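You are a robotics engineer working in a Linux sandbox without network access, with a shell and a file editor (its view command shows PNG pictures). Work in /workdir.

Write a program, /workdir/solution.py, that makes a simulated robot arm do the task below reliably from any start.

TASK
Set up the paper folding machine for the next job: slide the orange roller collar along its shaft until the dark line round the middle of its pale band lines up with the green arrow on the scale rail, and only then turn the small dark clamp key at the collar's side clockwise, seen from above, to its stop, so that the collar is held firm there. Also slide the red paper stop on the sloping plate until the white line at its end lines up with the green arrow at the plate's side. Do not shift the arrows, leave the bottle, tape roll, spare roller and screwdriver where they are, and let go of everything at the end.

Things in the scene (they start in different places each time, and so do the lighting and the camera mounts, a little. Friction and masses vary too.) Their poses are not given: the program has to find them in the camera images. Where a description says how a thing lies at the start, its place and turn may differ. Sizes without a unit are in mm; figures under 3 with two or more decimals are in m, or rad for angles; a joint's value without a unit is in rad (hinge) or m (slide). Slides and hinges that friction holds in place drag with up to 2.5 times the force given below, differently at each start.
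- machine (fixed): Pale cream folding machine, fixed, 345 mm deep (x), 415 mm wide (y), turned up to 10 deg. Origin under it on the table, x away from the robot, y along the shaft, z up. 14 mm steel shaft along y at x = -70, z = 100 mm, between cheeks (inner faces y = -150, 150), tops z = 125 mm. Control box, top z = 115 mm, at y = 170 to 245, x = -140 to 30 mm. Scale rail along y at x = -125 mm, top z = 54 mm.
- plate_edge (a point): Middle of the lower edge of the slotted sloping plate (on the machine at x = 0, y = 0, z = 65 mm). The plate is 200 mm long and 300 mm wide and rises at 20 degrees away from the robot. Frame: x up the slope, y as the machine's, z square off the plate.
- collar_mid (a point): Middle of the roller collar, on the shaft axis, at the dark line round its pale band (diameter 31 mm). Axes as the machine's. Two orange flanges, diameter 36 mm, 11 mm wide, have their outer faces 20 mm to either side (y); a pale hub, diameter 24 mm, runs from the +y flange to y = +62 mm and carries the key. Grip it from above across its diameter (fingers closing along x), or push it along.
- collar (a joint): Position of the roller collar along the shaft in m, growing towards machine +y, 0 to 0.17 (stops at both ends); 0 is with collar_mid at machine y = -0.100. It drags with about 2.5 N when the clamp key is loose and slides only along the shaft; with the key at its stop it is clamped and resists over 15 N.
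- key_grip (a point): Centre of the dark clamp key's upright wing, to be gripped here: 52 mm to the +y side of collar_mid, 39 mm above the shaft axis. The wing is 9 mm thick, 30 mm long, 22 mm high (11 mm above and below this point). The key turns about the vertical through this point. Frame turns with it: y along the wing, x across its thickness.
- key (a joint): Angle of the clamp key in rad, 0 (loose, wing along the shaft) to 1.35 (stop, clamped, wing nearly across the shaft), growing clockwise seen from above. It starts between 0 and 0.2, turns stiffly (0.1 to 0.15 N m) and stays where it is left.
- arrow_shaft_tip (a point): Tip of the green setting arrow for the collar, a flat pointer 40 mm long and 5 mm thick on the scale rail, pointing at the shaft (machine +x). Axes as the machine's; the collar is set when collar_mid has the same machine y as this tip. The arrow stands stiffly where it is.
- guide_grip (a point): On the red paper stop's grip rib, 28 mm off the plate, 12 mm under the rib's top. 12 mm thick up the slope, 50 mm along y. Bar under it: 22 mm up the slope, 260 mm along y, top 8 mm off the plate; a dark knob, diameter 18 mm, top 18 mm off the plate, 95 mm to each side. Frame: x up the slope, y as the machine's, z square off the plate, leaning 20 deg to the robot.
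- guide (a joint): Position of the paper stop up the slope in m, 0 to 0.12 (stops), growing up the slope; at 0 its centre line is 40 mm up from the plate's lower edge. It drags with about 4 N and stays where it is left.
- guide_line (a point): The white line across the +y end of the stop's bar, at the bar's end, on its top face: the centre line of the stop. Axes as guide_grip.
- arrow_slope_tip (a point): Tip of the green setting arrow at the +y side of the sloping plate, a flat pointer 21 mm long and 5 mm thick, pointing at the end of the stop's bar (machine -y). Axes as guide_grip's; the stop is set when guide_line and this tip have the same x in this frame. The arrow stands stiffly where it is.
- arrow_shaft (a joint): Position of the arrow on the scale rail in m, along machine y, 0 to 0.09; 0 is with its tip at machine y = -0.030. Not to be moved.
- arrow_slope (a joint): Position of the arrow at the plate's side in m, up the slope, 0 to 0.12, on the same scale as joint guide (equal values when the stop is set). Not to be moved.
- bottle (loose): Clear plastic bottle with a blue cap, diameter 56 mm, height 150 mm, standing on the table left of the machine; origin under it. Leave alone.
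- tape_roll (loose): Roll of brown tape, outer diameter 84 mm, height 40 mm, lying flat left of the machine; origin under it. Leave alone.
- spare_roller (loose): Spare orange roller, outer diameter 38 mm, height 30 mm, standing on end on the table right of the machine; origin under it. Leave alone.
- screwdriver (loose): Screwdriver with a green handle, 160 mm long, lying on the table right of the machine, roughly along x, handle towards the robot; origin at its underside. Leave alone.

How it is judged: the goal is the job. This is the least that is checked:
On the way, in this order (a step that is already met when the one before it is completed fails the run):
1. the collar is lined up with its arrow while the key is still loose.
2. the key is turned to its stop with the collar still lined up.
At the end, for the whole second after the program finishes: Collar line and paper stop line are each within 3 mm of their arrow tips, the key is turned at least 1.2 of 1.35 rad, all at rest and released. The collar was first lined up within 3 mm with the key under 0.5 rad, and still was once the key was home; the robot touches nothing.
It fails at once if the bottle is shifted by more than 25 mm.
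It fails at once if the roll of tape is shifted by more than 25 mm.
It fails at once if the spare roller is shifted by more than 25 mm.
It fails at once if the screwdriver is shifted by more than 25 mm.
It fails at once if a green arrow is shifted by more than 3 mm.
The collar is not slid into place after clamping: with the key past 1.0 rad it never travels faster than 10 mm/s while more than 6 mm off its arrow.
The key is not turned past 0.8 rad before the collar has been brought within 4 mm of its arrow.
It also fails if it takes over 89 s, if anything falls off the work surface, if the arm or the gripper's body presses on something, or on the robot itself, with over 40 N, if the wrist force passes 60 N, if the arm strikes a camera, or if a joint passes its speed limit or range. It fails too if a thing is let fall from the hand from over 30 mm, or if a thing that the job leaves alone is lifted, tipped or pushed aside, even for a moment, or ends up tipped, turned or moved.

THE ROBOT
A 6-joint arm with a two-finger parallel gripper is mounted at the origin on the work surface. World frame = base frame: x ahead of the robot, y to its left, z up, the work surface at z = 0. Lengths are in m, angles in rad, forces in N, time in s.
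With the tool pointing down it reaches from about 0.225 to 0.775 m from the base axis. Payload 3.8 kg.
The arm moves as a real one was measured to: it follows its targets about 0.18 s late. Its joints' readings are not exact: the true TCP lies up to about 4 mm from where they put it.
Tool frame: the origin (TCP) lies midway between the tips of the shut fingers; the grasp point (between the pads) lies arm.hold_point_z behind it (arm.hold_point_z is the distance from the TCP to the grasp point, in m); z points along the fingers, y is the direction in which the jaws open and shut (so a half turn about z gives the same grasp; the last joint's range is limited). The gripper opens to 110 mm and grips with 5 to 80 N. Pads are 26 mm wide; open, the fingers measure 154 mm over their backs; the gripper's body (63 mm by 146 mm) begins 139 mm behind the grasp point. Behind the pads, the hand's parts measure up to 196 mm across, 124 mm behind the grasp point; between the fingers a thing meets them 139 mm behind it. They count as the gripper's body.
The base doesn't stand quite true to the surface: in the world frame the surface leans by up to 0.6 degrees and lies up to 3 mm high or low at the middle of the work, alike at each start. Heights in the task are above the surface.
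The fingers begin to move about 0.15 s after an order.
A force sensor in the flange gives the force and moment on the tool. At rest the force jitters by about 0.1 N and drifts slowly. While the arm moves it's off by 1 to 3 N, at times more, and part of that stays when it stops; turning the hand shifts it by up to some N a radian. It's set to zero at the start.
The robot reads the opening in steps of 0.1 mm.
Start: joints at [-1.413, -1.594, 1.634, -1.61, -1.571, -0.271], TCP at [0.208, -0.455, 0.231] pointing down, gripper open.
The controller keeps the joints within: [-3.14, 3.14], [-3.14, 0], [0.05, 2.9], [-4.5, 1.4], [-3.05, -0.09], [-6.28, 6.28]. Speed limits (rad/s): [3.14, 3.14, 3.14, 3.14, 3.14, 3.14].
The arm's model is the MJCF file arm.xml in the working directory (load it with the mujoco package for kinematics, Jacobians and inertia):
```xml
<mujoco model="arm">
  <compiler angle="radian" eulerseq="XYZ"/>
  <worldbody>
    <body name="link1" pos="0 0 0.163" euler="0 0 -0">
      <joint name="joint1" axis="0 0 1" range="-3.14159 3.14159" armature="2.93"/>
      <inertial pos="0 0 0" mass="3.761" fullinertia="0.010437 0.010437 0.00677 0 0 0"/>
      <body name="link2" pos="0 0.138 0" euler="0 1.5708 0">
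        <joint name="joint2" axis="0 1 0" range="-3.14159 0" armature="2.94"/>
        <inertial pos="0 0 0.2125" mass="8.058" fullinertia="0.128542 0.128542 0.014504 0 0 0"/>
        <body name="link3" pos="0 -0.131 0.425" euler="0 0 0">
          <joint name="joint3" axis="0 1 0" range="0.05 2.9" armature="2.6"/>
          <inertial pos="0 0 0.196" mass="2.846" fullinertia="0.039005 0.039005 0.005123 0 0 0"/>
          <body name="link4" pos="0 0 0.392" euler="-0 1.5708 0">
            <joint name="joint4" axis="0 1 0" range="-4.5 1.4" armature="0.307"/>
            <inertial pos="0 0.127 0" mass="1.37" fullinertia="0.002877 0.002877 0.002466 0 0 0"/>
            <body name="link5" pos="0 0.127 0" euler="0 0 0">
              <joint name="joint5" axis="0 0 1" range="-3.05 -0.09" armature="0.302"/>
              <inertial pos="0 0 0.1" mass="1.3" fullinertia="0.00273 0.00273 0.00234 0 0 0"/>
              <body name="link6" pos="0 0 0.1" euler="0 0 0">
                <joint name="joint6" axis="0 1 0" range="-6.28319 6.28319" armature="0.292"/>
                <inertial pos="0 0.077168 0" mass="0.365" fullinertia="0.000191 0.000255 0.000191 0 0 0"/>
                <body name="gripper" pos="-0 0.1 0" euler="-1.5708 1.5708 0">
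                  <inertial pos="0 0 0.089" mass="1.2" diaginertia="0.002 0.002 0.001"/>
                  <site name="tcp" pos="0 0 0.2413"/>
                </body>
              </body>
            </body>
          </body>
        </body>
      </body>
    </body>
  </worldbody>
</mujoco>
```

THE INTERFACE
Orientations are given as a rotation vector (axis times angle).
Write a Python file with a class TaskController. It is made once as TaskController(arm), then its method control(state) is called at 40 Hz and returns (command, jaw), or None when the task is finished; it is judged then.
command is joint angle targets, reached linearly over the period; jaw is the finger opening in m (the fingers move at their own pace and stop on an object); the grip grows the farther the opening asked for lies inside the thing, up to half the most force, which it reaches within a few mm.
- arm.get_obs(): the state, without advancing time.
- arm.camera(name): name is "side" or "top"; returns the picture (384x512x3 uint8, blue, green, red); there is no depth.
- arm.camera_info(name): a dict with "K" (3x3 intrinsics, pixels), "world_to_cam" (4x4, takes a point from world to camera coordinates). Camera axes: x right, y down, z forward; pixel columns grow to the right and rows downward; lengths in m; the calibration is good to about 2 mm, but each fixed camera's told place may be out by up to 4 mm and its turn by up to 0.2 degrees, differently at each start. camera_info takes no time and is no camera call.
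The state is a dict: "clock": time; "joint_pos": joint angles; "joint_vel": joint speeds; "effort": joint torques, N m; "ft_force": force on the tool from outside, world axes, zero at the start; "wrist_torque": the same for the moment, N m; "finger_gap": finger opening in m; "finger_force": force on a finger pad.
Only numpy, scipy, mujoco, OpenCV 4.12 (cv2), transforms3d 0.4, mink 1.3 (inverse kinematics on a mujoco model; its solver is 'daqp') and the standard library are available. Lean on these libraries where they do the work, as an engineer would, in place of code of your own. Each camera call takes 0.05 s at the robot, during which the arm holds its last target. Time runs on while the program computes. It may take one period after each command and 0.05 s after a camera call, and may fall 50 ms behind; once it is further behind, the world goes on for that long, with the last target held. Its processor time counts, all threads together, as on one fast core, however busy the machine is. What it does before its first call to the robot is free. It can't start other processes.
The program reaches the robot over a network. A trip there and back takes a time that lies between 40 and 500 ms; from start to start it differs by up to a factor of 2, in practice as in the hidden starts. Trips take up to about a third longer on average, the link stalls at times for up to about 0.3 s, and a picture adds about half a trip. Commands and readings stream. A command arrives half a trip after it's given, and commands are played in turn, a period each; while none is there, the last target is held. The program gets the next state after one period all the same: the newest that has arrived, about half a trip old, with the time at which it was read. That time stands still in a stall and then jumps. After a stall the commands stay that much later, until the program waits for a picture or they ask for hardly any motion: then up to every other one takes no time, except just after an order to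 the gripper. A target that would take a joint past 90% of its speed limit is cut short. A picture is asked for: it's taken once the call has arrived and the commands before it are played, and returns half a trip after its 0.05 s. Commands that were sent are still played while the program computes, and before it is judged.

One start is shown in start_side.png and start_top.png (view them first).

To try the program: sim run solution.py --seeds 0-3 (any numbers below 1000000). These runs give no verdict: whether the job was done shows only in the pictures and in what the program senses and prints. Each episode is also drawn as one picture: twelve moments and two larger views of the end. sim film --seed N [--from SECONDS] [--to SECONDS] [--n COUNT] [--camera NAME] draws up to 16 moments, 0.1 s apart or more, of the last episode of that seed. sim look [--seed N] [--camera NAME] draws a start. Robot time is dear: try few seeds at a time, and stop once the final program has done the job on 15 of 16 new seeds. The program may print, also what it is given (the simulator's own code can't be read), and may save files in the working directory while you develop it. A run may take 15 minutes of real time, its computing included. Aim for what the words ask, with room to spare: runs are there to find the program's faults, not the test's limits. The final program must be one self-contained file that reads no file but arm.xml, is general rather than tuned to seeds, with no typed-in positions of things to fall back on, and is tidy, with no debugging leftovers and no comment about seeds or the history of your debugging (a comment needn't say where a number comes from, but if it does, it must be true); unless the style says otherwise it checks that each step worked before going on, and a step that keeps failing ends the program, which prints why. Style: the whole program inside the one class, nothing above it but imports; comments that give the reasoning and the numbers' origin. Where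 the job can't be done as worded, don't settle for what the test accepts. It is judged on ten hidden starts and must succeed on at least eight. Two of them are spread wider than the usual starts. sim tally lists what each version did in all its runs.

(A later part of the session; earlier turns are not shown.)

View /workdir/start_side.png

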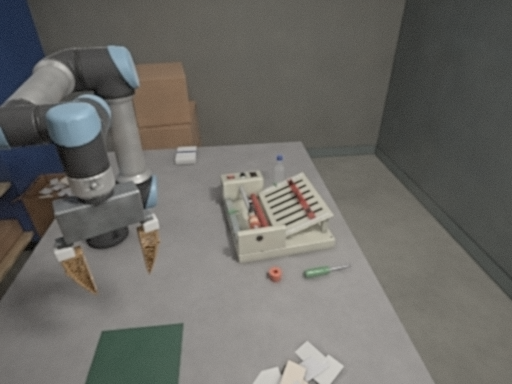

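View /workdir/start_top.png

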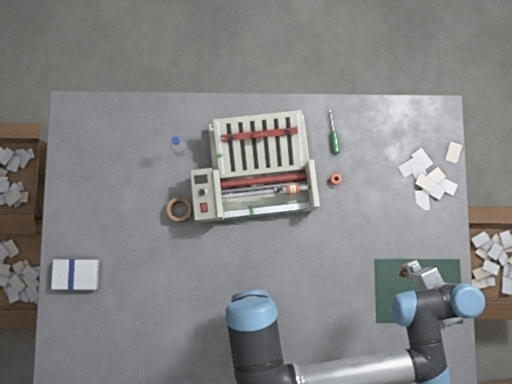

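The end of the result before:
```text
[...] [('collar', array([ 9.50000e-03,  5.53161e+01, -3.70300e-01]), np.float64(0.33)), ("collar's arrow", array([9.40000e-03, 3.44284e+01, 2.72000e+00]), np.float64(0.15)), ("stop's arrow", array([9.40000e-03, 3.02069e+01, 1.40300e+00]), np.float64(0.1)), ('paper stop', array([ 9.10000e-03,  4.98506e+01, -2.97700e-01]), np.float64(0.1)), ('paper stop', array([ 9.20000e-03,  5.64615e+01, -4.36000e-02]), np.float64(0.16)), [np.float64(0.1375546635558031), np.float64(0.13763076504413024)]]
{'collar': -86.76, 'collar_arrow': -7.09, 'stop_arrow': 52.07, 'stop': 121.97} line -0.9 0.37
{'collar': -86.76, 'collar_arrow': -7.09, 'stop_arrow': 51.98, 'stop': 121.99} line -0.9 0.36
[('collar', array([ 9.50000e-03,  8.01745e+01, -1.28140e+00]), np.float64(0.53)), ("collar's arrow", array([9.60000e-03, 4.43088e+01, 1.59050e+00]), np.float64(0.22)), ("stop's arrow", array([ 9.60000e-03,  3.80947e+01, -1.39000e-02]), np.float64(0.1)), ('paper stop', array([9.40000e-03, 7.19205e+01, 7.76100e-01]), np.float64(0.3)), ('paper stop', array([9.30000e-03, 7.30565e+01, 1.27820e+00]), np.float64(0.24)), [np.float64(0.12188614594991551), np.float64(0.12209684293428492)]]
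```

```bash
cd /workdir; cat solution.py devtail.py > dev.py; sim run dev.py --seeds 0; cat > pl.py <<'E'
import pickle,glob,sys,numpy as np,mujoco
f=sys.argv[1] if sys.argv[1]!='-' else sorted(glob.glob('data/r_*'))[-1]
d=pickle.load(open(f,'rb'));A=d['axes'];m=mujoco.MjModel.from_xml_path('arm.xml');D=mujoco.MjData(m)
t0,t1,st=float(sys.argv[2]),float(sys.argv[3]),int(sys.argv[4])
np.set_printoptions(precision=1,suppress=True,floatmode='fixed')
for l in d['log'][::st]:
    if not t0<=l['clock']<=t1: continue
    D.qpos[:]=l['joint_pos'];mujoco.mj_kinematics(m,D);p=D.site_xpos[0];R=A.T@D.site_xmat[0].reshape(3,3)
    print('%5.2f'%l['clock'],(p-d['origin'])@A*1e3,(l['pos']-p)@A*1e3,'a%.3f'%-np.arctan(R[1,1]/R[0,1]),'F',l['ft_force']@A,'Tz%.2f'%l['wrist_torque'][2],'j%.1f g%.1f f%.1f'%(l['jaw']*1e3,l['finger_gap']*1e3,l['finger_force']),l['ph'][4:])
E
python pl.py - 0 90 8
```

```text
seed 0: ran (59.1 s, 0.28 s of it while the program computed)
  peaks (forces smoothed over 0.04 s; joint_speed as a share of its limit): {'wrist_N': 19.75, 'joint_speed': 0.85}
  printed:
    0.0 {'collar': -93.82, 'collar_arrow': -9.64, 'stop_arrow': 74.86, 'stop': 142.65}
    9.2 centre (0.036,) [-0.  0. -0.]
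    22.0 centre (0.03,) [-0.31 -1.82  0.  ]
    32.0 centre (0.012,) [-1.55  0.26 -0.57]
    38.6 {'collar': -11.33, 'collar_arrow': -9.76, 'stop_arrow': 74.64, 'stop': 76.13}
    46.1 centre (0.009,) [-1.34  0.37  0.  ]
    56.8 {'collar': -10.85, 'collar_arrow': -9.76, 'stop_arrow': 74.65, 'stop': 76.12}
    /workdir/data/r_1799214577070134870.pkl
seed 0 drawn, picture: /workdir/pics/film_9_0.png
1 run
 0.00 [-260.0 -375.7  231.1] [ 0.3  0.4 -0.0] a-0.597 F [0.0 0.0 0.0] Tz0.00 j64.0 g110.6 f0.0 slide_collar/approach/move
 1.19 [-260.0 -375.6  231.1] [19.7 29.3 -1.7] a-0.597 F [-0.4 -0.5  0.2] Tz-0.02 j64.0 g110.6 f0.0 slide_collar/approach/move
 1.39 [-250.9 -362.4  230.2] [55.2 82.1 -4.6] a-0.567 F [-1.6 -1.2 -0.4] Tz-0.01 j64.0 g72.6 f0.0 slide_collar/approach/move
 1.59 [-217.4 -314.5  227.6] [ 76.4 115.4  -6.6] a-0.465 F [-0.4 -0.5  0.7] Tz-0.00 j64.0 g64.1 f0.0 slide_collar/approach/move
 1.79 [-166.7 -241.3  223.4] [ 72.5 111.5  -6.4] a-0.309 F [ 1.1 -0.4 -0.9] Tz0.01 j64.0 g64.0 f0.0 slide_collar/approach/move
 1.99 [-116.1 -166.0  219.2] [45.1 70.7 -4.1] a-0.151 F [4.7 0.2 0.1] Tz0.00 j64.0 g64.0 f0.0 slide_collar/approach/move
 2.19 [ -81.9 -113.1  216.1] [ 11.9  19.3 -10.5] a-0.041 F [ 5.3 -0.4 -0.5] Tz0.01 j64.0 g64.0 f0.0 slide_collar/approach/move
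 2.39 [-71.3 -96.2 211.8] [  1.3   2.4 -40.3] a-0.006 F [ 5.5 -1.8  0.3] Tz0.00 j64.0 g64.0 f0.0 slide_collar/approach/move
 2.59 [-69.8 -94.3 188.8] [ -0.2   0.5 -53.2] a-0.001 F [ 4.9 -1.8  0.8] Tz0.00 j64.0 g64.0 f0.0 slide_collar/approach/move
 2.79 [-69.7 -94.0 153.1] [ -0.3   0.2 -30.1] a-0.000 F [ 5.8 -1.3 -0.8] Tz0.02 j64.0 g64.0 f0.0 slide_collar/approach/settle
 2.99 [-70.1 -93.8 128.8] [ 0.1 -0.0 -5.8] a-0.000 F [ 5.3 -2.3 -0.8] Tz0.02 j64.0 g64.0 f0.0 slide_collar/approach/settle
 3.19 [-70.0 -93.8 123.6] [ 0.0 -0.0 -0.6] a0.000 F [ 5.8 -2.1 -0.1] Tz-0.00 j64.0 g64.0 f0.0 slide_collar/approach/settle
 3.39 [-70.0 -93.8 123.1] [ 0.0 -0.0 -0.8] a-0.000 F [ 5.7 -1.8  0.5] Tz-0.01 j64.0 g64.0 f0.0 slide_collar/approach/move
 3.59 [-70.0 -93.8 122.8] [-0.0  0.0 -4.4] a-0.000 F [ 5.3 -1.6  0.3] Tz0.00 j64.0 g64.0 f0.0 slide_collar/approach/move
 3.79 [-70.0 -93.8 120.4] [-0.0  0.0 -8.6] a-0.000 F [ 5.6 -1.9  0.5] Tz0.00 j64.0 g64.0 f0.0 slide_collar/approach/move
 3.99 [-70.0 -93.8 115.2] [ -0.0   0.0 -11.2] a-0.000 F [ 5.4 -1.0  0.7] Tz0.00 j64.0 g64.0 f0.0 slide_collar/approach/move
 4.19 [-70.0 -93.8 108.0] [ -0.0   0.0 -11.5] a-0.000 F [ 5.5 -2.1  0.3] Tz-0.00 j64.0 g64.0 f0.0 slide_collar/approach/move
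 4.39 [-70.0 -93.8 100.3] [-0.0  0.0 -9.5] a-0.000 F [ 5.2 -1.7  0.1] Tz0.00 j64.0 g64.0 f0.0 slide_collar/approach/move
 4.59 [-70.0 -93.8  93.7] [ 0.0  0.0 -5.5] a0.000 F [ 5.8 -1.6 -0.2] Tz-0.00 j64.0 g64.0 f0.0 slide_collar/approach/move
 4.79 [-70.0 -93.8  89.4] [ 0.0 -0.0 -1.4] a-0.000 F [ 5.4 -2.0 -0.0] Tz0.01 j64.0 g64.0 f0.0 slide_collar/approach/settle
 4.99 [-70.0 -93.8  88.2] [ 0.0 -0.0 -0.2] a-0.000 F [ 5.8 -2.0  0.3] Tz-0.01 j64.0 g64.0 f0.0 slide_collar/centre/centre
 5.19 [-70.0 -93.8  88.0] [ 0.0 -0.0 -0.0] a-0.000 F [ 5.5 -1.8  0.2] Tz-0.01 j63.2 g64.0 f0.0 slide_collar/centre/centre
 5.39 [-70.0 -93.8  88.0] [0.0 0.0 0.0] a0.000 F [ 5.3 -1.8  0.3] Tz0.00 j61.6 g64.0 f0.0 slide_collar/centre/centre
 5.59 [-70.0 -93.8  88.0] [-0.0  0.0  0.0] a-0.000 F [ 5.0 -1.8  0.0] Tz0.00 j60.0 g62.6 f0.0 slide_collar/centre/centre
 5.79 [-70.0 -93.8  88.0] [ 0.0 -0.0  0.0] a-0.000 F [ 5.6 -2.1  0.6] Tz0.01 j58.4 g61.0 f0.0 slide_collar/centre/centre
 5.99 [-70.0 -93.8  88.0] [-0.0 -0.0  0.0] a-0.000 F [ 5.4 -1.3 -0.1] Tz0.00 j56.8 g59.3 f0.0 slide_collar/centre/centre
 6.19 [-70.0 -93.8  88.0] [-0.0 -0.0  0.0] a-0.000 F [ 5.4 -1.8 -0.2] Tz0.01 j55.2 g57.7 f0.0 slide_collar/centre/centre
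 6.39 [-70.0 -93.8  88.0] [-0.0  0.0  0.0] a0.000 F [ 5.5 -2.1  0.3] Tz0.00 j53.6 g56.2 f0.0 slide_collar/centre/centre
 6.59 [-70.0 -93.8  88.0] [0.0 0.0 0.0] a0.000 F [ 5.4 -1.5  0.1] Tz-0.01 j52.0 g54.5 f0.0 slide_collar/centre/centre
 6.79 [-70.0 -93.8  88.0] [-0.0  0.0  0.0] a0.000 F [ 5.5 -1.7  0.2] Tz0.01 j50.4 g52.9 f0.0 slide_collar/centre/centre
 6.99 [-70.0 -93.8  88.0] [-0.0  0.0 -0.0] a-0.000 F [ 5.8 -1.6  0.4] Tz0.00 j48.8 g51.4 f0.0 slide_collar/centre/centre
 7.19 [-70.0 -93.8  88.0] [ 0.0 -0.0 -0.0] a-0.000 F [ 5.6 -1.8  0.4] Tz0.01 j47.2 g49.7 f0.0 slide_collar/centre/centre
 7.39 [-70.0 -93.8  88.0] [-0.0  0.0  0.0] a-0.000 F [ 5.4 -1.8  0.3] Tz-0.00 j45.6 g48.1 f0.0 slide_collar/centre/centre
 7.59 [-70.0 -93.8  88.0] [-0.0  0.0 -0.0] a-0.000 F [ 5.4 -1.8  0.2] Tz-0.00 j44.0 g46.6 f0.0 slide_collar/centre/centre
 7.79 [-70.0 -93.8  88.0] [ 0.0 -0.0  0.0] a-0.000 F [ 5.5 -1.7 -0.1] Tz0.01 j42.4 g44.9 f0.0 slide_collar/centre/centre
 7.99 [-70.0 -93.8  88.0] [ 0.0 -0.0  0.0] a-0.000 F [ 5.5 -1.9  0.1] Tz-0.00 j40.8 g43.3 f0.0 slide_collar/centre/centre
 8.19 [-70.0 -93.8  88.0] [-0.0 -0.0 -0.0] a-0.000 F [ 5.6 -1.6  0.6] Tz0.01 j39.2 g41.8 f0.0 slide_collar/centre/centre
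 8.39 [-70.0 -93.8  88.0] [0.0 0.0 0.0] a0.000 F [ 5.4 -2.0  0.2] Tz-0.00 j37.6 g40.1 f0.0 slide_collar/centre/centre
 8.59 [-70.0 -93.8  88.0] [-0.0  0.0  0.0] a-0.000 F [ 5.5 -1.7  0.2] Tz0.02 j36.0 g38.5 f0.0 slide_collar/centre/centre
 8.79 [-70.0 -93.8  88.0] [ 0.0 -0.0  0.0] a-0.000 F [ 5.5 -1.7  0.2] Tz-0.01 j34.4 g37.0 f0.0 slide_collar/centre/centre
 8.99 [-70.2 -93.8  87.9] [ 0.2 -0.0  0.1] a0.000 F [ 3.8 -1.8  0.7] Tz0.01 j36.9 g35.3 f0.8 slide_collar/centre/centre/move
 9.19 [-70.3 -93.8  87.9] [ 0.3 -0.0  0.1] a0.000 F [ 4.3 -2.2  0.9] Tz0.02 j36.9 g34.8 f1.3 slide_collar/centre/centre/settle
 9.39 [-70.0 -93.8  88.0] [0.0 0.0 0.0] a0.000 F [ 5.1 -1.6  0.4] Tz0.01 j34.9 g36.9 f0.1 slide_collar/grip
 9.59 [-70.1 -93.8  88.0] [ 0.1 -0.0  0.0] a0.000 F [ 4.7 -1.9  0.4] Tz0.00 j34.0 g36.0 f0.4 slide_collar/grip/wait
 9.79 [-70.3 -93.8  87.9] [0.3 0.0 0.1] a0.000 F [ 2.6 -1.8  0.9] Tz-0.01 j34.0 g34.2 f2.8 slide_collar/grip/wait
 9.99 [-70.3 -93.8  87.9] [0.3 0.0 0.1] a0.000 F [ 2.6 -1.9  1.3] Tz-0.00 j34.0 g34.1 f3.4 slide_collar/grip/wait
10.19 [-70.3 -93.8  87.9] [0.3 0.4 0.1] a0.000 F [ 3.0 -1.6  1.4] Tz0.01 j34.0 g34.1 f3.4 slide_collar/move
10.39 [-70.3 -93.8  87.9] [0.3 3.7 0.1] a0.000 F [ 2.7 -2.7  0.4] Tz0.00 j34.0 g34.1 f3.4 slide_collar/move
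10.59 [-70.3 -92.4  88.0] [0.3 8.6 0.0] a0.000 F [ 3.0 -6.1  0.3] Tz0.03 j34.0 g34.1 f3.4 slide_collar/move
10.79 [-70.3 -87.6  88.0] [ 0.3 12.7  0.0] a0.000 F [ 1.7 -7.2  0.3] Tz0.04 j34.0 g34.1 f3.5 slide_collar/move
10.99 [-70.4 -80.1  88.0] [ 0.4 15.9  0.0] a0.000 F [ 1.5 -6.4  0.5] Tz0.04 j34.0 g34.1 f3.7 slide_collar/move
11.19 [-70.4 -70.3  88.0] [ 0.4 17.8  0.0] a0.000 F [ 0.3 -6.3  1.4] Tz0.03 j34.0 g34.1 f4.0 slide_collar/move
11.39 [-70.5 -59.1  88.0] [ 0.5 18.4  0.0] a0.000 F [ 0.1 -6.8  2.6] Tz0.05 j34.0 g34.1 f4.2 slide_collar/move
11.59 [-70.5 -47.4  88.0] [ 0.5 17.6  0.0] a0.000 F [-1.0 -6.3  3.7] Tz0.05 j34.0 g34.1 f4.5 slide_collar/move
11.79 [-70.6 -36.1  88.0] [ 0.6 15.4  0.0] a0.000 F [-1.3 -6.6  3.3] Tz0.07 j34.0 g34.1 f4.8 slide_collar/move
11.99 [-70.6 -26.0  88.0] [ 0.6 12.0  0.0] a0.000 F [-1.9 -6.3  4.5] Tz0.06 j34.0 g34.1 f5.0 slide_collar/move
12.19 [-70.7 -18.1  88.0] [0.7 7.8 0.0] a0.000 F [-2.5 -6.5  4.7] Tz0.07 j34.0 g34.1 f5.2 slide_collar/move
12.39 [-70.7 -12.8  88.0] [0.7 3.2 0.0] a0.000 F [-3.0 -6.1  5.2] Tz0.08 j34.0 g34.1 f5.3 slide_collar/release/settle
12.59 [-70.7 -10.6  88.0] [0.7 1.0 0.0] a0.000 F [-3.1 -6.0  5.3] Tz0.07 j34.0 g34.1 f5.4 slide_collar/release/settle
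12.79 [-70.7 -10.3  88.0] [0.7 0.7 0.0] a0.000 F [-2.7 -5.9  5.6] Tz0.05 j34.0 g34.1 f5.4 slide_collar/release/wait
12.99 [-70.7 -10.3  88.0] [0.7 0.6 0.0] a0.000 F [-2.7 -6.3  6.0] Tz0.08 j52.0 g34.1 f5.4 slide_collar/release
13.19 [-70.6 -10.2  88.0] [0.6 0.6 0.0] a0.000 F [ 4.5 -3.3  0.6] Tz0.05 j52.0 g35.8 f0.8 slide_collar/release
13.39 [-70.0  -9.6  88.0] [ 0.0  0.0 10.7] a0.000 F [ 5.8 -2.3 -0.0] Tz-0.00 j52.0 g51.8 f0.0 locate_key/approach/rise/move
13.59 [-70.2  -9.6  91.7] [ 0.2 -0.1 47.4] a0.000 F [ 5.7 -1.9 -2.0] Tz-0.00 j52.0 g52.1 f0.0 locate_key/approach/rise/move
13.79 [-69.9  -9.7 118.4] [-0.1  0.0 68.4] a0.000 F [ 4.8 -3.1 -0.7] Tz-0.00 j52.0 g52.1 f0.0 locate_key/approach/rise/move
13.99 [-69.4  -9.9 163.0] [-0.6  0.3 50.8] a-0.000 F [ 4.7 -1.8  1.2] Tz-0.00 j52.0 g52.1 f0.0 locate_key/approach/rise/move
14.19 [-69.4  -9.9 200.7] [-0.6  1.8 14.3] a-0.000 F [ 5.4 -1.9  0.5] Tz-0.01 j58.0 g52.1 f0.0 locate_key/approach/move
14.39 [-69.8  -9.2 213.3] [-0.2  7.4  1.7] a0.017 F [ 5.7 -2.2 -0.2] Tz0.01 j58.0 g56.4 f0.0 locate_key/approach/move
14.59 [-70.0  -5.1 214.8] [-0.0 13.4  0.2] a0.140 F [ 6.8 -2.7 -0.6] Tz0.00 j58.0 g58.0 f0.0 locate_key/approach/move
14.79 [-70.0   3.2 215.0] [-0.0 16.9  0.0] a0.388 F [ 8.2 -5.4  0.4] Tz-0.02 j58.0 g58.0 f0.0 locate_key/approach/move
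14.99 [-70.0  14.1 215.0] [-0.0 17.0  0.0] a0.717 F [ 9.1 -8.2 -0.0] Tz-0.03 j58.0 g58.0 f0.0 locate_key/approach/move
15.19 [-70.0  25.5 215.0] [-0.0 13.6  0.0] a1.059 F [ 10.5 -10.6   0.4] Tz-0.07 j58.0 g58.0 f0.0 locate_key/approach/move
15.39 [-70.0  35.0 215.0] [-0.0  7.4 -0.0] a1.346 F [  9.6 -14.7   0.3] Tz-0.11 j58.0 g58.0 f0.0 locate_key/approach/move
15.59 [-70.0  40.7 215.0] [ -0.0   1.7 -18.1] a1.517 F [  8.4 -15.9   0.2] Tz-0.12 j58.0 g58.0 f0.0 locate_key/approach/move
15.79 [-69.7  42.1 207.8] [ -0.3   0.3 -37.4] a1.564 F [  8.7 -15.2   1.2] Tz-0.11 j58.0 g58.0 f0.0 locate_key/approach/move
15.99 [-69.9  42.3 181.9] [ -0.1   0.0 -11.9] a1.570 F [  7.4 -15.9  -0.3] Tz-0.10 j58.0 g58.0 f0.0 locate_key/approach/settle
16.19 [-70.0  42.4 171.4] [ 0.0 -0.0 -1.4] a1.571 F [  8.6 -15.6  -0.2] Tz-0.10 j58.0 g58.0 f0.0 locate_key/approach/settle
16.39 [-70.0  42.4 170.1] [ 0.0 -0.0 -0.3] a-1.571 F [  7.7 -15.8   0.6] Tz-0.11 j58.0 g58.0 f0.0 locate_key/approach/move
16.59 [-70.0  42.4 170.0] [-0.0 -0.0 -2.8] a1.571 F [  7.8 -15.9   0.3] Tz-0.11 j58.0 g58.0 f0.0 locate_key/approach/move
16.79 [-70.0  42.4 168.7] [-0.0  0.0 -7.1] a-1.571 F [  7.9 -16.0  -0.1] Tz-0.11 j58.0 g58.0 f0.0 locate_key/approach/move
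16.99 [-70.0  42.4 164.5] [ -0.0   0.0 -10.5] a1.571 F [  8.1 -16.1   0.6] Tz-0.10 j58.0 g58.0 f0.0 locate_key/approach/move
17.19 [-70.0  42.4 157.8] [ -0.0  -0.0 -11.7] a-1.571 F [  8.1 -15.8   0.5] Tz-0.11 j58.0 g58.0 f0.0 locate_key/approach/move
17.39 [-70.0  42.4 150.2] [ -0.0   0.0 -10.5] a-1.571 F [  8.4 -16.0   0.4] Tz-0.12 j58.0 g58.0 f0.0 locate_key/approach/move
17.59 [-70.0  42.3 143.0] [-0.0  0.0 -7.3] a-1.571 F [  7.8 -15.1  -0.1] Tz-0.11 j58.0 g58.0 f0.0 locate_key/approach/move
17.79 [-70.0  42.4 137.7] [ 0.0 -0.0 -2.7] a-1.571 F [  7.8 -15.7   0.3] Tz-0.11 j58.0 g58.0 f0.0 locate_key/approach/settle
17.99 [-70.0  42.4 135.4] [ 0.0  0.0 -0.4] a-1.571 F [  8.1 -15.4   0.5] Tz-0.11 j58.0 g58.0 f0.0 locate_key/approach/settle
18.19 [-70.0  42.4 135.0] [ 0.0 -0.0 -0.0] a1.571 F [  8.0 -15.7   0.7] Tz-0.11 j57.8 g58.0 f0.0 locate_key/centre/centre
18.39 [-70.0  42.4 135.0] [ 0.0 -0.0 -0.0] a-1.571 F [  8.2 -15.9   0.5] Tz-0.12 j56.2 g58.0 f0.0 locate_key/centre/centre
18.59 [-70.0  42.4 135.0] [ 0.0 -0.0  0.0] a-1.571 F [  8.0 -15.6   0.8] Tz-0.11 j54.6 g57.1 f0.0 locate_key/centre/centre
18.79 [-70.0  42.4 135.0] [-0.0 -0.0  0.0] a-1.571 F [  8.3 -15.8   0.4] Tz-0.11 j53.0 g55.5 f0.0 locate_key/centre/centre
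18.99 [-70.0  42.4 135.0] [-0.0  0.0  0.0] a-1.571 F [  8.0 -15.8   0.4] Tz-0.12 j51.4 g54.0 f0.0 locate_key/centre/centre
19.19 [-70.0  42.4 135.0] [-0.0  0.0 -0.0] a-1.571 F [  8.1 -15.6   0.4] Tz-0.11 j49.8 g52.3 f0.0 locate_key/centre/centre
19.39 [-70.0  42.4 135.0] [ 0.0 -0.0 -0.0] a-1.571 F [  8.1 -15.3   0.7] Tz-0.11 j48.2 g50.7 f0.0 locate_key/centre/centre
19.59 [-70.0  42.4 135.0] [-0.0 -0.0  0.0] a-1.571 F [  8.0 -15.7   0.4] Tz-0.11 j46.6 g49.2 f0.0 locate_key/centre/centre
19.79 [-70.0  42.4 135.0] [-0.0 -0.0  0.0] a-1.571 F [  7.9 -15.4   0.6] Tz-0.12 j45.0 g47.5 f0.0 locate_key/centre/centre
19.99 [-70.0  42.4 135.0] [0.0 0.0 0.0] a-1.571 F [  8.4 -15.5   0.5] Tz-0.12 j43.4 g45.9 f0.0 locate_key/centre/centre
20.19 [-70.0  42.4 135.0] [ 0.0 -0.0  0.0] a-1.571 F [  8.4 -15.6   0.6] Tz-0.12 j41.8 g44.4 f0.0 locate_key/centre/centre
20.39 [-70.0  42.4 135.0] [-0.0  0.0 -0.0] a-1.571 F [  8.2 -15.8   0.8] Tz-0.11 j40.2 g42.7 f0.0 locate_key/centre/centre
20.59 [-70.0  42.4 135.0] [-0.0  0.0  0.0] a-1.571 F [  8.7 -15.7   0.6] Tz-0.12 j38.6 g41.1 f0.0 locate_key/centre/centre
20.79 [-70.0  42.4 135.0] [-0.0  0.0 -0.0] a-1.571 F [  8.3 -15.9   0.3] Tz-0.11 j37.0 g39.6 f0.0 locate_key/centre/centre
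20.99 [-70.0  42.4 135.0] [-0.0 -0.0 -0.0] a-1.571 F [  8.2 -15.5   0.4] Tz-0.13 j35.4 g37.9 f0.0 locate_key/centre/centre
21.19 [-70.0  42.4 135.0] [ 0.0  0.0 -0.0] a-1.571 F [  8.4 -15.7   0.6] Tz-0.10 j33.8 g36.3 f0.0 locate_key/centre/centre
21.39 [-70.0  42.3 135.0] [ 0.0  0.0 -0.0] a-1.571 F [  8.1 -16.0   0.7] Tz-0.12 j32.2 g34.8 f0.1 locate_key/centre/centre
21.59 [-70.0  42.2 135.0] [-0.0 -0.4 -0.0] a-1.571 F [  8.3 -17.6   0.0] Tz-0.09 j34.7 g33.2 f0.9 locate_key/centre/centre/move
21.79 [-70.0  41.7 135.0] [-0.0 -1.2 -0.0] a-1.571 F [  8.3 -16.5   0.1] Tz-0.11 j34.7 g32.6 f0.7 locate_key/centre/centre/settle
21.99 [-70.0  40.9 135.0] [-0.0 -0.4 -0.0] a-1.571 F [  8.2 -15.6   0.4] Tz-0.11 j33.5 g34.7 f0.0 locate_key/grip
22.19 [-70.0  40.6 135.0] [-0.0 -0.0 -0.0] a-1.571 F [  8.1 -15.1   0.2] Tz-0.11 j30.5 g34.7 f0.0 locate_key/grip
22.39 [-70.0  40.5 135.0] [ 0.0 -0.0  0.0] a-1.571 F [  8.0 -15.7   0.1] Tz-0.13 j28.5 g31.8 f0.0 locate_key/grip
22.59 [-70.0  40.3 135.0] [-0.0  0.2 -0.0] a-1.571 F [  8.1 -16.9   0.4] Tz-0.11 j28.0 g29.6 f1.1 locate_key/grip/wait
22.79 [-70.0  40.2 135.0] [-0.0  0.3 -0.0] a-1.571 F [  8.0 -17.9  -0.4] Tz-0.11 j28.0 g28.2 f7.2 locate_key/grip/wait
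22.99 [-70.0  40.2 135.0] [-0.0  0.3 -0.0] a-1.571 F [  8.1 -17.6  -0.3] Tz-0.10 j28.0 g28.2 f7.6 locate_key/grip/wait
23.19 [-70.0  40.2 135.0] [-0.0  0.3 -0.0] a-1.571 F [  8.2 -18.0   0.1] Tz-0.10 j28.0 g28.2 f7.6 locate_key/release/wait
23.39 [-70.0  40.2 135.0] [-0.0  0.3 -0.0] a-1.571 F [  7.9 -17.8  -0.6] Tz-0.11 j46.0 g28.2 f7.6 locate_key/release
23.59 [-70.0  40.2 135.0] [-0.0  0.3 -0.0] a-1.571 F [  8.3 -17.9  -0.1] Tz-0.10 j46.0 g28.2 f7.6 locate_key/release
23.79 [-70.0  40.5 135.0] [-0.0  0.0  4.0] a-1.571 F [  7.7 -15.5   0.1] Tz-0.10 j46.0 g44.7 f0.0 slide_stop/approach/rise/move
23.99 [-70.1  40.5 135.9] [ 0.1 -0.0 42.1] a-1.571 F [  7.9 -15.6  -1.1] Tz-0.12 j46.0 g46.0 f0.0 slide_stop/approach/rise/move
24.19 [-70.0  40.5 158.0] [-0.0  0.0 55.2] a-1.571 F [  7.6 -15.6  -1.4] Tz-0.12 j46.0 g46.0 f0.0 slide_stop/approach/rise/move
24.39 [-69.4  40.3 197.0] [ 4.1 -1.0 18.0] a1.571 F [  7.2 -15.4   0.5] Tz-0.09 j32.0 g46.0 f0.0 slide_stop/approach/move
24.59 [-68.0  40.0 212.8] [22.5 -5.7  2.2] a1.555 F [  7.9 -15.2   1.1] Tz-0.12 j32.0 g36.6 f0.0 slide_stop/approach/move
< truncated lines 133-158 >
...-0.02 j23.2 g25.9 f0.0 slide_stop/centre/centre
29.99 [127.9  -1.9 130.7] [-0.0  0.0 -0.0] a0.000 F [ 5.6 -1.3  2.2] Tz-0.02 j21.6 g24.2 f0.0 slide_stop/centre/centre
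30.15 [127.9  -1.9 130.7] [0.0 0.0 0.0] a0.000 F [ 5.5 -1.9  2.5] Tz-0.02 j20.0 g23.0 f0.0 slide_stop/centre/centre
30.39 [127.9  -1.9 130.7] [ 0.0  0.0 -0.0] a-0.000 F [ 5.6 -1.8  2.3] Tz-0.01 j18.4 g21.1 f0.0 slide_stop/centre/centre
30.59 [127.9  -1.8 130.7] [-0.0 -0.0 -0.0] a-0.000 F [ 5.7 -1.2  2.4] Tz-0.02 j16.8 g20.5 f0.0 slide_stop/centre/centre
30.79 [127.9  -1.8 130.7] [-0.0 -0.0  0.0] a-0.000 F [ 5.6 -1.4  2.4] Tz0.00 j15.2 g19.0 f0.0 slide_stop/centre/centre
30.99 [127.9  -1.8 130.7] [ 0.0 -0.0 -0.0] a0.000 F [ 5.7 -1.6  2.5] Tz-0.01 j13.6 g17.5 f0.0 slide_stop/centre/centre
31.19 [127.9  -1.9 130.7] [ 0.0  0.0 -0.0] a0.000 F [ 5.8 -1.6  2.1] Tz-0.01 j12.0 g15.9 f0.0 slide_stop/centre/centre
31.39 [127.6  -1.9 130.4] [-0.7  0.0 -0.1] a0.000 F [ 0.5 -1.5  3.5] Tz-0.02 j16.3 g14.4 f2.2 slide_stop/centre/centre/move
31.59 [127.3  -1.9 130.3] [-1.0  0.0 -0.1] a0.000 F [-2.0 -1.2  4.1] Tz-0.02 j16.3 g12.7 f3.4 slide_stop/centre/centre/settle
31.79 [127.3  -1.9 130.5] [-1.0  0.0 -0.4] a0.000 F [ 5.5 -1.5  2.3] Tz-0.02 j16.3 g15.8 f0.0 slide_stop/centre/centre/settle
31.99 [126.5  -1.9 130.2] [-0.1 -0.0 -0.1] a0.000 F [ 6.1 -1.9  2.3] Tz-0.02 j13.8 g16.3 f0.0 slide_stop/grip
32.19 [126.3  -1.8 130.1] [-0.0 -0.0 -0.0] a0.000 F [ 5.6 -1.6  2.5] Tz-0.01 j11.8 g16.3 f0.0 slide_stop/grip
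32.39 [126.3  -1.9 130.1] [-0.0  0.0 -0.0] a0.000 F [ 5.8 -1.4  2.5] Tz-0.01 j10.0 g15.1 f0.0 slide_stop/grip
32.59 [126.5  -1.8 130.3] [-0.2 -0.0 -0.1] a-0.000 F [ 8.5 -2.2  1.9] Tz-0.02 j10.0 g12.2 f1.2 slide_stop/grip/wait
32.79 [126.6  -1.8 130.3] [-0.3 -0.0 -0.2] a-0.000 F [ 9.2 -2.2  1.7] Tz-0.03 j10.0 g10.5 f16.9 slide_stop/grip/wait
32.99 [126.6  -1.8 130.3] [-0.3 -0.0 -0.2] a-0.000 F [ 9.7 -2.0  1.3] Tz-0.03 j10.0 g10.4 f18.6 slide_stop/grip/wait
33.19 [126.6  -1.8 130.3] [-2.3 -0.0 -0.9] a-0.000 F [ 9.9 -1.8  1.8] Tz-0.04 j10.0 g10.4 f18.6 slide_stop/move
33.39 [126.5  -1.8 130.3] [-7.9 -0.0 -3.0] a-0.000 F [11.8 -1.5  1.1] Tz-0.04 j10.0 g10.4 f18.6 slide_stop/move
33.59 [124.3  -1.9 129.5] [-14.3   0.0  -5.3] a-0.000 F [12.6 -1.6  0.8] Tz-0.05 j10.0 g10.4 f18.6 slide_stop/move
33.79 [118.6  -1.9 127.4] [-19.2   0.0  -7.1] a-0.000 F [13.2 -2.3  0.9] Tz-0.07 j10.0 g10.4 f18.6 slide_stop/move
33.99 [110.0  -1.9 124.3] [-21.8   0.0  -8.1] a-0.000 F [13.1 -2.6  0.4] Tz-0.08 j10.0 g10.4 f18.6 slide_stop/move
34.19 [ 99.5  -1.9 120.5] [-21.7   0.1  -8.1] a-0.000 F [12.6 -2.8 -0.1] Tz-0.10 j10.0 g10.4 f18.6 slide_stop/move
34.39 [ 88.5  -2.0 116.5] [-19.1   0.1  -7.1] a-0.000 F [12.0 -3.0  0.3] Tz-0.12 j10.0 g10.4 f18.6 slide_stop/move
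34.59 [ 78.2  -2.0 112.8] [-14.1   0.2  -5.3] a-0.000 F [12.2 -3.2  0.5] Tz-0.15 j10.0 g10.4 f18.6 slide_stop/move
34.79 [ 70.1  -2.1 109.9] [-7.5  0.2 -2.9] a-0.000 F [12.4 -2.6  0.9] Tz-0.18 j10.0 g10.4 f18.6 slide_stop/release/settle
34.99 [ 65.1  -2.1 108.1] [-2.4  0.3 -1.2] a-0.000 F [12.0 -3.2  0.7] Tz-0.20 j10.0 g10.4 f18.6 slide_stop/release/settle
35.19 [ 63.4  -2.1 107.5] [-0.8  0.3 -0.6] a-0.000 F [12.1 -3.3  1.2] Tz-0.20 j10.0 g10.4 f18.6 slide_stop/release/wait
35.39 [ 63.2  -2.1 107.4] [-0.6  0.3 -0.5] a-0.000 F [11.8 -3.4  1.1] Tz-0.21 j10.0 g10.4 f18.6 slide_stop/release/wait
35.59 [ 63.2  -2.1 107.4] [-0.5  0.3 -0.5] a-0.000 F [11.8 -3.6  1.3] Tz-0.22 j28.0 g10.4 f18.6 slide_stop/release
35.79 [ 63.1  -2.1 107.4] [-0.5  0.3 -0.4] a-0.000 F [ 5.8 -1.3  2.6] Tz-0.02 j28.0 g13.4 f0.0 slide_stop/release
35.99 [ 62.6  -1.9 106.9] [-5.4  0.0 14.8] a0.000 F [ 5.5 -1.8  2.4] Tz-0.01 j28.0 g27.8 f0.0 look/rise/move
36.19 [ 60.8  -1.8 111.2] [-18.9  -0.0  52.7] a0.000 F [ 5.6 -1.6  0.5] Tz-0.01 j28.0 g27.9 f0.0 look/rise/move
36.39 [ 50.9  -2.0 139.2] [-23.6   0.1  64.8] a0.000 F [ 5.4 -1.4  0.6] Tz-0.01 j28.0 g27.9 f0.0 look/rise/move
36.59 [ 36.2  -2.1 181.3] [-13.8  -0.8  33.8] a-0.000 F [ 5.4 -0.9  2.2] Tz-0.04 j28.0 g27.9 f0.0 look/move
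36.79 [ 26.0  -2.1 209.0] [-22.3 -25.6   7.1] a-0.000 F [ 5.6 -1.0  2.5] Tz0.02 j28.0 g27.9 f0.0 look/move
36.99 [ 15.6 -12.4 214.7] [-52.6 -68.9   3.7] a-0.019 F [7.2 0.1 2.2] Tz0.05 j28.0 g27.9 f0.0 look/move
37.19 [-12.5 -50.2 216.8] [ -79.7 -103.9    4.7] a-0.081 F [ 6.5 -0.6  1.7] Tz0.03 j28.0 g27.9 f0.0 look/move
37.39 [ -58.4 -112.7  219.5] [ -93.6 -120.4    5.5] a-0.180 F [ 5.2 -0.9  1.4] Tz0.01 j28.0 g27.9 f0.0 look/move
37.59 [-114.8 -188.4  222.7] [ -91.1 -115.8    5.3] a-0.299 F [ 3.7 -0.1 -0.2] Tz0.01 j28.0 g27.9 f0.0 look/move
37.79 [-172.1 -263.7  226.2] [-72.0 -90.9   4.0] a-0.418 F [ 1.0 -0.3  1.1] Tz-0.01 j28.0 g27.9 f0.0 look/move
37.99 [-220.2 -325.6  228.9] [-39.6 -49.8   2.2] a-0.516 F [ 1.0  0.2 -0.1] Tz-0.01 j28.0 g27.9 f0.0 look/move
38.19 [-250.0 -363.4  230.5] [-10.0 -12.3   0.6] a-0.576 F [-0.2 -1.0  0.9] Tz0.00 j28.0 g27.9 f0.0 look/settle
38.39 [-258.8 -374.2  231.0] [-1.2 -1.5  0.1] a-0.594 F [0.2 0.0 0.3] Tz-0.00 j28.0 g27.9 f0.0 look/settle
38.59 [-259.9 -375.5  231.1] [-0.1 -0.2  0.0] a-0.597 F [0.7 0.3 0.2] Tz0.00 j28.0 g27.9 f0.0 look/settle
39.67 [-260.0 -375.7  231.1] [ 8.8 19.3 -0.7] a-0.597 F [ 0.2  0.3 -0.0] Tz-0.00 j25.0 g27.9 f0.0 turn_key/approach/move
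39.87 [-256.3 -367.5  230.7] [29.8 65.5 -2.4] a-0.582 F [-0.5 -2.0  0.2] Tz-0.00 j25.0 g25.2 f0.0 turn_key/approach/move
40.07 [-238.7 -330.2  229.3] [ 48.3 107.5  -4.1] a-0.520 F [-1.0 -1.2 -0.4] Tz-0.00 j25.0 g25.1 f0.0 turn_key/approach/move
40.27 [-207.3 -263.6  226.9] [ 57.6 130.6  -5.2] a-0.408 F [-0.5 -0.1  0.7] Tz0.02 j25.0 g24.9 f0.0 turn_key/approach/move
40.47 [-168.0 -179.5  223.7] [ 56.3 130.0  -5.1] a-0.268 F [ 4.3 -0.2 -0.3] Tz0.02 j25.0 g24.9 f0.0 turn_key/approach/move
40.67 [-128.7  -93.3  220.3] [ 45.1 105.4  -4.1] a-0.124 F [ 5.3 -2.4 -0.6] Tz0.01 j25.0 g24.9 f0.0 turn_key/approach/move
40.87 [-96.4 -20.3 217.5] [25.9 61.1 -2.5] a-0.003 F [ 5.5 -0.8 -0.2] Tz-0.00 j25.0 g24.9 f0.0 turn_key/approach/move
41.07 [-76.7  25.9 215.7] [  6.7  16.2 -14.6] a0.072 F [ 6.6 -1.6  0.2] Tz-0.01 j25.0 g24.9 f0.0 turn_key/approach/move
41.27 [-70.6  40.0 210.1] [  0.6   2.0 -38.4] a0.096 F [ 6.7 -2.1  1.4] Tz0.00 j25.0 g24.9 f0.0 turn_key/approach/move
41.47 [-69.9  41.8 184.8] [ -0.1   0.2 -14.8] a0.099 F [ 6.8 -2.4 -1.0] Tz-0.00 j25.0 g24.9 f0.0 turn_key/approach/settle
41.67 [-70.0  42.1 171.9] [ 0.0  0.0 -1.9] a0.100 F [ 6.6 -2.2 -0.1] Tz0.00 j25.0 g24.9 f0.0 turn_key/approach/settle
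41.87 [-70.0  42.1 170.2] [ 0.0 -0.0 -0.2] a0.100 F [ 6.1 -2.1  0.7] Tz-0.01 j25.0 g24.9 f0.0 turn_key/approach/move
42.07 [-70.0  42.1 170.0] [ 0.0  0.0 -2.3] a0.100 F [ 6.5 -1.7  0.6] Tz0.00 j25.0 g24.9 f0.0 turn_key/approach/move
42.27 [-70.0  42.1 169.0] [-0.0  0.0 -6.6] a0.100 F [ 6.6 -2.3  0.8] Tz0.01 j25.0 g24.9 f0.0 turn_key/approach/move
42.47 [-70.0  42.1 165.1] [ -0.0   0.0 -10.2] a0.100 F [ 6.3 -2.5  0.5] Tz-0.00 j25.0 g24.9 f0.0 turn_key/approach/move
42.67 [-70.0  42.1 158.7] [  0.0   0.0 -11.6] a0.100 F [ 6.7 -2.5  0.5] Tz-0.01 j25.0 g24.9 f0.0 turn_key/approach/move
42.87 [-70.0  42.1 151.1] [ -0.0   0.0 -10.8] a0.100 F [ 6.8 -1.8  0.2] Tz0.01 j25.0 g24.9 f0.0 turn_key/approach/move
43.07 [-70.0  42.1 143.8] [-0.0  0.0 -7.8] a0.100 F [ 6.3 -2.1  0.7] Tz-0.02 j25.0 g24.9 f0.0 turn_key/approach/move
43.27 [-70.0  42.1 138.2] [ 0.0 -0.0 -3.2] a0.100 F [ 6.3 -2.2  0.3] Tz0.00 j25.0 g24.9 f0.0 turn_key/approach/settle
43.47 [-70.0  42.1 135.5] [ 0.0 -0.0 -0.5] a0.100 F [ 6.5 -2.0 -0.0] Tz-0.01 j25.0 g24.9 f0.0 turn_key/approach/settle
43.67 [-70.0  42.1 135.1] [ 0.0  0.0 -0.1] a0.100 F [ 6.2 -2.3  0.5] Tz0.01 j25.0 g24.9 f0.0 turn_key/centre/centre
43.87 [-70.0  42.1 135.0] [-0.0 -0.0 -0.0] a0.100 F [ 6.1 -2.6  0.7] Tz0.00 j23.6 g24.9 f0.0 turn_key/centre/centre
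44.07 [-70.0  42.1 135.0] [-0.0  0.0 -0.0] a0.100 F [ 6.2 -2.1  0.4] Tz-0.00 j22.0 g24.5 f0.0 turn_key/centre/centre
44.27 [-70.0  42.1 135.0] [ 0.0  0.0 -0.0] a0.100 F [ 6.0 -2.1  0.5] Tz-0.00 j20.4 g22.9 f0.0 turn_key/centre/centre
44.47 [-70.0  42.1 135.0] [0.0 0.0 0.0] a0.100 F [ 5.9 -2.4  0.5] Tz0.00 j18.8 g21.4 f0.0 turn_key/centre/centre
44.67 [-70.0  42.1 135.0] [ 0.0 -0.0 -0.0] a0.100 F [ 6.2 -2.1  0.6] Tz0.00 j17.2 g19.7 f0.0 turn_key/centre/centre
44.87 [-70.0  42.1 135.0] [ 0.0 -0.0  0.0] a0.100 F [ 6.2 -2.2  0.4] Tz-0.01 j15.6 g18.1 f0.0 turn_key/centre/centre
45.07 [-70.0  42.1 135.0] [0.0 0.0 0.0] a0.100 F [ 6.1 -1.9  0.4] Tz-0.01 j14.0 g16.6 f0.0 turn_key/centre/centre
45.27 [-70.0  42.1 135.0] [ 0.0  0.0 -0.0] a0.100 F [ 5.8 -2.0  0.6] Tz-0.01 j12.4 g14.9 f0.0 turn_key/centre/centre
45.47 [-70.0  42.1 135.0] [-0.0 -0.0 -0.0] a0.100 F [ 6.0 -2.3  0.2] Tz0.00 j10.8 g13.3 f0.0 turn_key/centre/centre
45.67 [-70.0  42.1 135.0] [-0.0  0.0  0.0] a0.100 F [ 5.2 -2.0  0.5] Tz-0.01 j12.8 g11.8 f0.2 turn_key/centre/centre/move
45.87 [-70.3  42.1 134.9] [-1.0  0.1  0.1] a0.100 F [ 3.2 -1.9  1.3] Tz-0.02 j12.8 g10.1 f1.6 turn_key/centre/centre/move
46.07 [-70.8  42.1 135.0] [-0.6  0.1  0.0] a0.100 F [ 6.1 -2.1 -0.1] Tz-0.00 j12.8 g12.6 f0.0 turn_key/centre/centre/settle
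46.27 [-71.3  42.2 135.0] [-0.1  0.0 -0.0] a0.100 F [ 6.4 -2.6  0.3] Tz-0.00 j10.3 g12.7 f0.0 turn_key/grip
46.47 [-71.4  42.2 135.0] [-0.0 -0.0  0.0] a0.100 F [ 6.9 -2.3  0.2] Tz0.01 j8.3 g11.6 f0.0 turn_key/grip
46.67 [-71.3  42.2 135.0] [-0.1  0.0 -0.0] a0.100 F [ 7.1 -2.4  0.3] Tz-0.00 j6.3 g9.5 f0.6 turn_key/grip
46.87 [-71.3  42.2 135.0] [-0.1  0.0 -0.0] a0.100 F [ 7.6 -2.4 -0.6] Tz-0.09 j5.0 g7.7 f12.1 turn_key/grip/wait
47.07 [-71.3  42.2 135.0] [-0.1  0.0 -0.0] a0.100 F [ 7.3 -2.3 -0.3] Tz-0.10 j5.0 g6.7 f40.0 turn_key/grip/wait
47.27 [-71.3  42.2 135.0] [-0.1  0.0 -0.0] a0.100 F [ 7.5 -2.5 -0.2] Tz-0.10 j5.0 g6.7 f40.0 turn_key/grip/wait
47.47 [-71.3  42.2 135.0] [-0.1  0.0 -0.0] a0.100 F [ 7.3 -2.3 -0.3] Tz-0.11 j5.0 g6.7 f40.0 turn_key/move
47.67 [-71.3  42.2 135.0] [-0.1  0.0 -0.0] a0.100 F [ 7.6 -2.5 -0.4] Tz-0.10 j5.0 g6.7 f40.0 turn_key/move
47.87 [-71.2  42.2 135.0] [-0.1 -0.0 -0.0] a0.117 F [ 8.5 -2.3 -0.6] Tz0.09 j5.0 g6.7 f40.0 turn_key/move
48.07 [-71.2  42.2 135.0] [-0.2  0.0 -0.0] a0.170 F [ 9.5 -2.9 -1.5] Tz0.10 j5.0 g6.7 f40.0 turn_key/move
48.27 [-71.1  42.2 135.1] [-0.3  0.0 -0.1] a0.261 F [11.1 -3.9 -1.9] Tz0.12 j5.0 g6.7 f40.0 turn_key/move
48.47 [-70.9  42.1 135.1] [-0.5  0.1 -0.1] a0.383 F [14.8 -5.0 -4.1] Tz0.12 j5.0 g6.7 f40.0 turn_key/move
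48.67 [-70.7  42.0 135.1] [-0.7  0.2 -0.1] a0.527 F [17.2 -7.9 -5.0] Tz0.12 j5.0 g6.7 f40.0 turn_key/move
48.87 [-70.5  41.9 135.1] [-0.8  0.4 -0.1] a0.683 F [ 20.2 -11.0  -7.0] Tz0.10 j5.0 g6.7 f40.0 turn_key/move
49.07 [-70.4  41.7 135.2] [-1.0  0.5 -0.2] a0.838 F [ 22.6 -14.2  -7.5] Tz0.10 j5.0 g6.7 f40.0 turn_key/move
49.27 [-70.3  41.6 135.2] [-1.1  0.7 -0.2] a0.980 F [ 22.4 -15.2  -9.2] Tz0.10 j5.0 g6.7 f40.0 turn_key/move
49.47 [-70.2  41.4 135.2] [-1.2  0.8 -0.2] a1.100 F [ 23.9 -18.0  -9.3] Tz0.12 j5.0 g6.7 f40.0 turn_key/move
49.67 [-70.1  41.3 135.3] [-1.3  0.9 -0.3] a1.187 F [ 24.2 -19.2  -9.5] Tz0.10 j5.0 g6.7 f40.0 turn_key/move
49.87 [-70.1  41.3 135.3] [-1.3  0.9 -0.3] a1.236 F [ 24.1 -19.8  -9.6] Tz0.09 j5.0 g6.7 f40.0 turn_key/move
50.07 [-70.1  41.3 135.3] [-1.3  0.9 -0.3] a1.250 F [ 24.2 -19.6  -9.9] Tz0.09 j5.0 g6.7 f40.0 turn_key/move
50.27 [-70.1  41.3 135.3] [-1.3  0.9 -0.3] a1.262 F [ 24.1 -20.3  -9.7] Tz0.10 j5.0 g6.7 f40.0 turn_key/move
50.47 [-70.1  41.3 135.3] [-1.3  0.9 -0.3] a1.282 F [ 23.9 -20.7  -9.6] Tz0.10 j5.0 g6.7 f40.0 turn_key/move
50.67 [-70.1  41.3 135.3] [-1.3  1.0 -0.3] a1.309 F [ 23.7 -20.1  -9.6] Tz0.10 j5.0 g6.7 f40.0 turn_key/move
50.73 [-70.1  41.3 135.3] [-1.3  1.0 -0.3] a1.318 F [ 23.7 -21.0  -9.4] Tz0.10 j5.0 g6.7 f40.0 turn_key/move
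51.07 [-70.1  41.2 135.3] [-1.3  1.0 -0.3] a1.353 F [ 23.6 -21.6  -9.7] Tz0.10 j5.0 g6.7 f40.0 turn_key/move
51.27 [-70.1  41.2 135.3] [-1.3  1.0 -0.3] a1.373 F [ 23.7 -21.7  -9.2] Tz0.31 j5.0 g6.7 f40.0 turn_key/move
51.47 [-70.1  41.2 135.3] [-1.3  1.0 -0.3] a1.391 F [ 23.5 -21.9  -9.4] Tz0.44 j5.0 g6.9 f40.1 turn_key/release/settle
51.67 [-70.1  41.2 135.3] [-1.3  1.0 -0.3] a1.399 F [ 23.4 -21.8  -9.3] Tz0.48 j5.0 g6.9 f40.1 turn_key/release/settle
51.87 [-70.1  41.2 135.3] [-1.3  1.0 -0.3] a1.400 F [ 23.5 -22.2  -9.2] Tz0.49 j5.0 g6.9 f40.1 turn_key/release/settle
52.07 [-70.1  41.2 135.3] [-1.3  1.0 -0.3] a1.400 F [ 23.6 -22.0  -8.9] Tz0.50 j5.0 g6.9 f40.1 turn_key/release/settle
52.27 [-70.1  41.2 135.3] [-1.3  1.0 -0.3] a1.400 F [ 23.3 -22.4  -9.1] Tz0.48 j5.0 g6.9 f40.1 turn_key/release/settle
52.47 [-70.1  41.2 135.3] [-1.3  1.0 -0.3] a1.400 F [ 23.7 -22.2  -9.2] Tz0.48 j5.0 g6.9 f40.1 turn_key/release/settle
52.67 [-70.1  41.2 135.3] [-1.3  1.0 -0.3] a1.400 F [ 23.3 -22.0  -9.3] Tz0.49 j5.0 g6.9 f40.1 turn_key/release/settle
52.87 [-70.1  41.2 135.3] [-1.3  1.0 -0.3] a1.400 F [ 23.3 -22.0  -9.4] Tz0.48 j5.0 g6.9 f40.1 turn_key/release/settle
53.07 [-70.1  41.2 135.3] [-1.3  1.0 -0.3] a1.400 F [ 23.5 -21.9  -9.1] Tz0.48 j5.0 g6.9 f40.1 turn_key/release/settle
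53.27 [-70.1  41.2 135.3] [-1.3  1.0 -0.3] a1.400 F [ 23.2 -22.3  -9.1] Tz0.48 j5.0 g6.9 f40.1 turn_key/release/settle
53.47 [-70.1  41.2 135.3] [-1.3  1.0 -0.3] a1.400 F [ 23.5 -22.1  -9.0] Tz0.48 j5.0 g6.9 f40.1 turn_key/release/wait
53.67 [-70.1  41.2 135.3] [-1.3  1.0 -0.3] a1.400 F [ 23.3 -22.2  -8.9] Tz0.48 j25.0 g6.9 f40.1 turn_key/release
53.87 [-70.1  41.2 135.3] [-1.3  1.0 -0.3] a1.400 F [ 22.0 -21.8  -7.1] Tz0.22 j25.0 g7.5 f18.5 turn_key/release
54.07 [-71.4  42.2 135.0] [-0.0  0.0 15.1] a1.400 F [  9.1 -14.4   0.2] Tz-0.08 j25.0 g24.7 f0.0 look/rise/move
54.27 [-71.6  42.3 139.5] [ 0.2 -0.1 55.5] a1.400 F [  9.5 -14.4  -0.9] Tz-0.10 j25.0 g24.9 f0.0 look/rise/move
54.47 [-71.1  42.1 171.3] [-0.4 -0.1 43.7] a1.400 F [  8.3 -14.1  -1.7] Tz-0.09 j25.0 g24.9 f0.0 look/move
54.67 [-70.8  42.0 205.6] [ -8.2 -16.6  10.1] a1.400 F [  7.9 -13.8   1.0] Tz-0.09 j25.0 g24.9 f0.0 look/move
54.87 [-74.4  35.2 214.2] [-23.2 -50.9   3.0] a1.366 F [  9.1 -12.7   0.1] Tz-0.10 j25.0 g24.9 f0.0 look/move
55.07 [-86.9   6.9 216.3] [-37.8 -83.0   3.3] a1.231 F [  8.5 -12.3  -0.0] Tz-0.09 j25.0 g24.9 f0.0 look/move
55.27 [-108.9  -43.2  218.3] [ -48.4 -104.8    4.0] a0.993 F [ 9.8 -9.8  0.1] Tz-0.08 j25.0 g24.9 f0.0 look/move
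55.47 [-137.9 -109.0  220.9] [ -52.9 -113.3    4.3] a0.681 F [ 9.6 -6.0  1.3] Tz-0.04 j25.0 g24.9 f0.0 look/move
55.67 [-170.4 -181.9  223.7] [ -50.7 -107.7    4.1] a0.333 F [ 8.3 -4.4  0.4] Tz-0.01 j25.0 g24.9 f0.0 look/move
55.87 [-202.7 -252.8  226.5] [-41.8 -88.3   3.3] a-0.007 F [ 4.5 -0.3  0.2] Tz-0.00 j25.0 g24.9 f0.0 look/move
56.07 [-230.4 -312.8  228.8] [-27.3 -57.6   2.1] a-0.294 F [ 3.3 -1.4  1.0] Tz0.01 j25.0 g24.9 f0.0 look/move
56.27 [-249.9 -354.4  230.3] [-10.2 -21.3   0.8] a-0.493 F [ 1.2 -1.3 -0.7] Tz0.00 j25.0 g24.9 f0.0 look/settle
56.47 [-258.5 -372.4  230.9] [-1.6 -3.3  0.2] a-0.579 F [-0.1 -0.6  0.4] Tz0.00 j25.0 g24.9 f0.0 look/settle
56.67 [-259.9 -375.3  231.0] [-0.2 -0.4  0.0] a-0.595 F [-0.0  0.8  0.2] Tz-0.00 j25.0 g24.9 f0.0 look/settle
```

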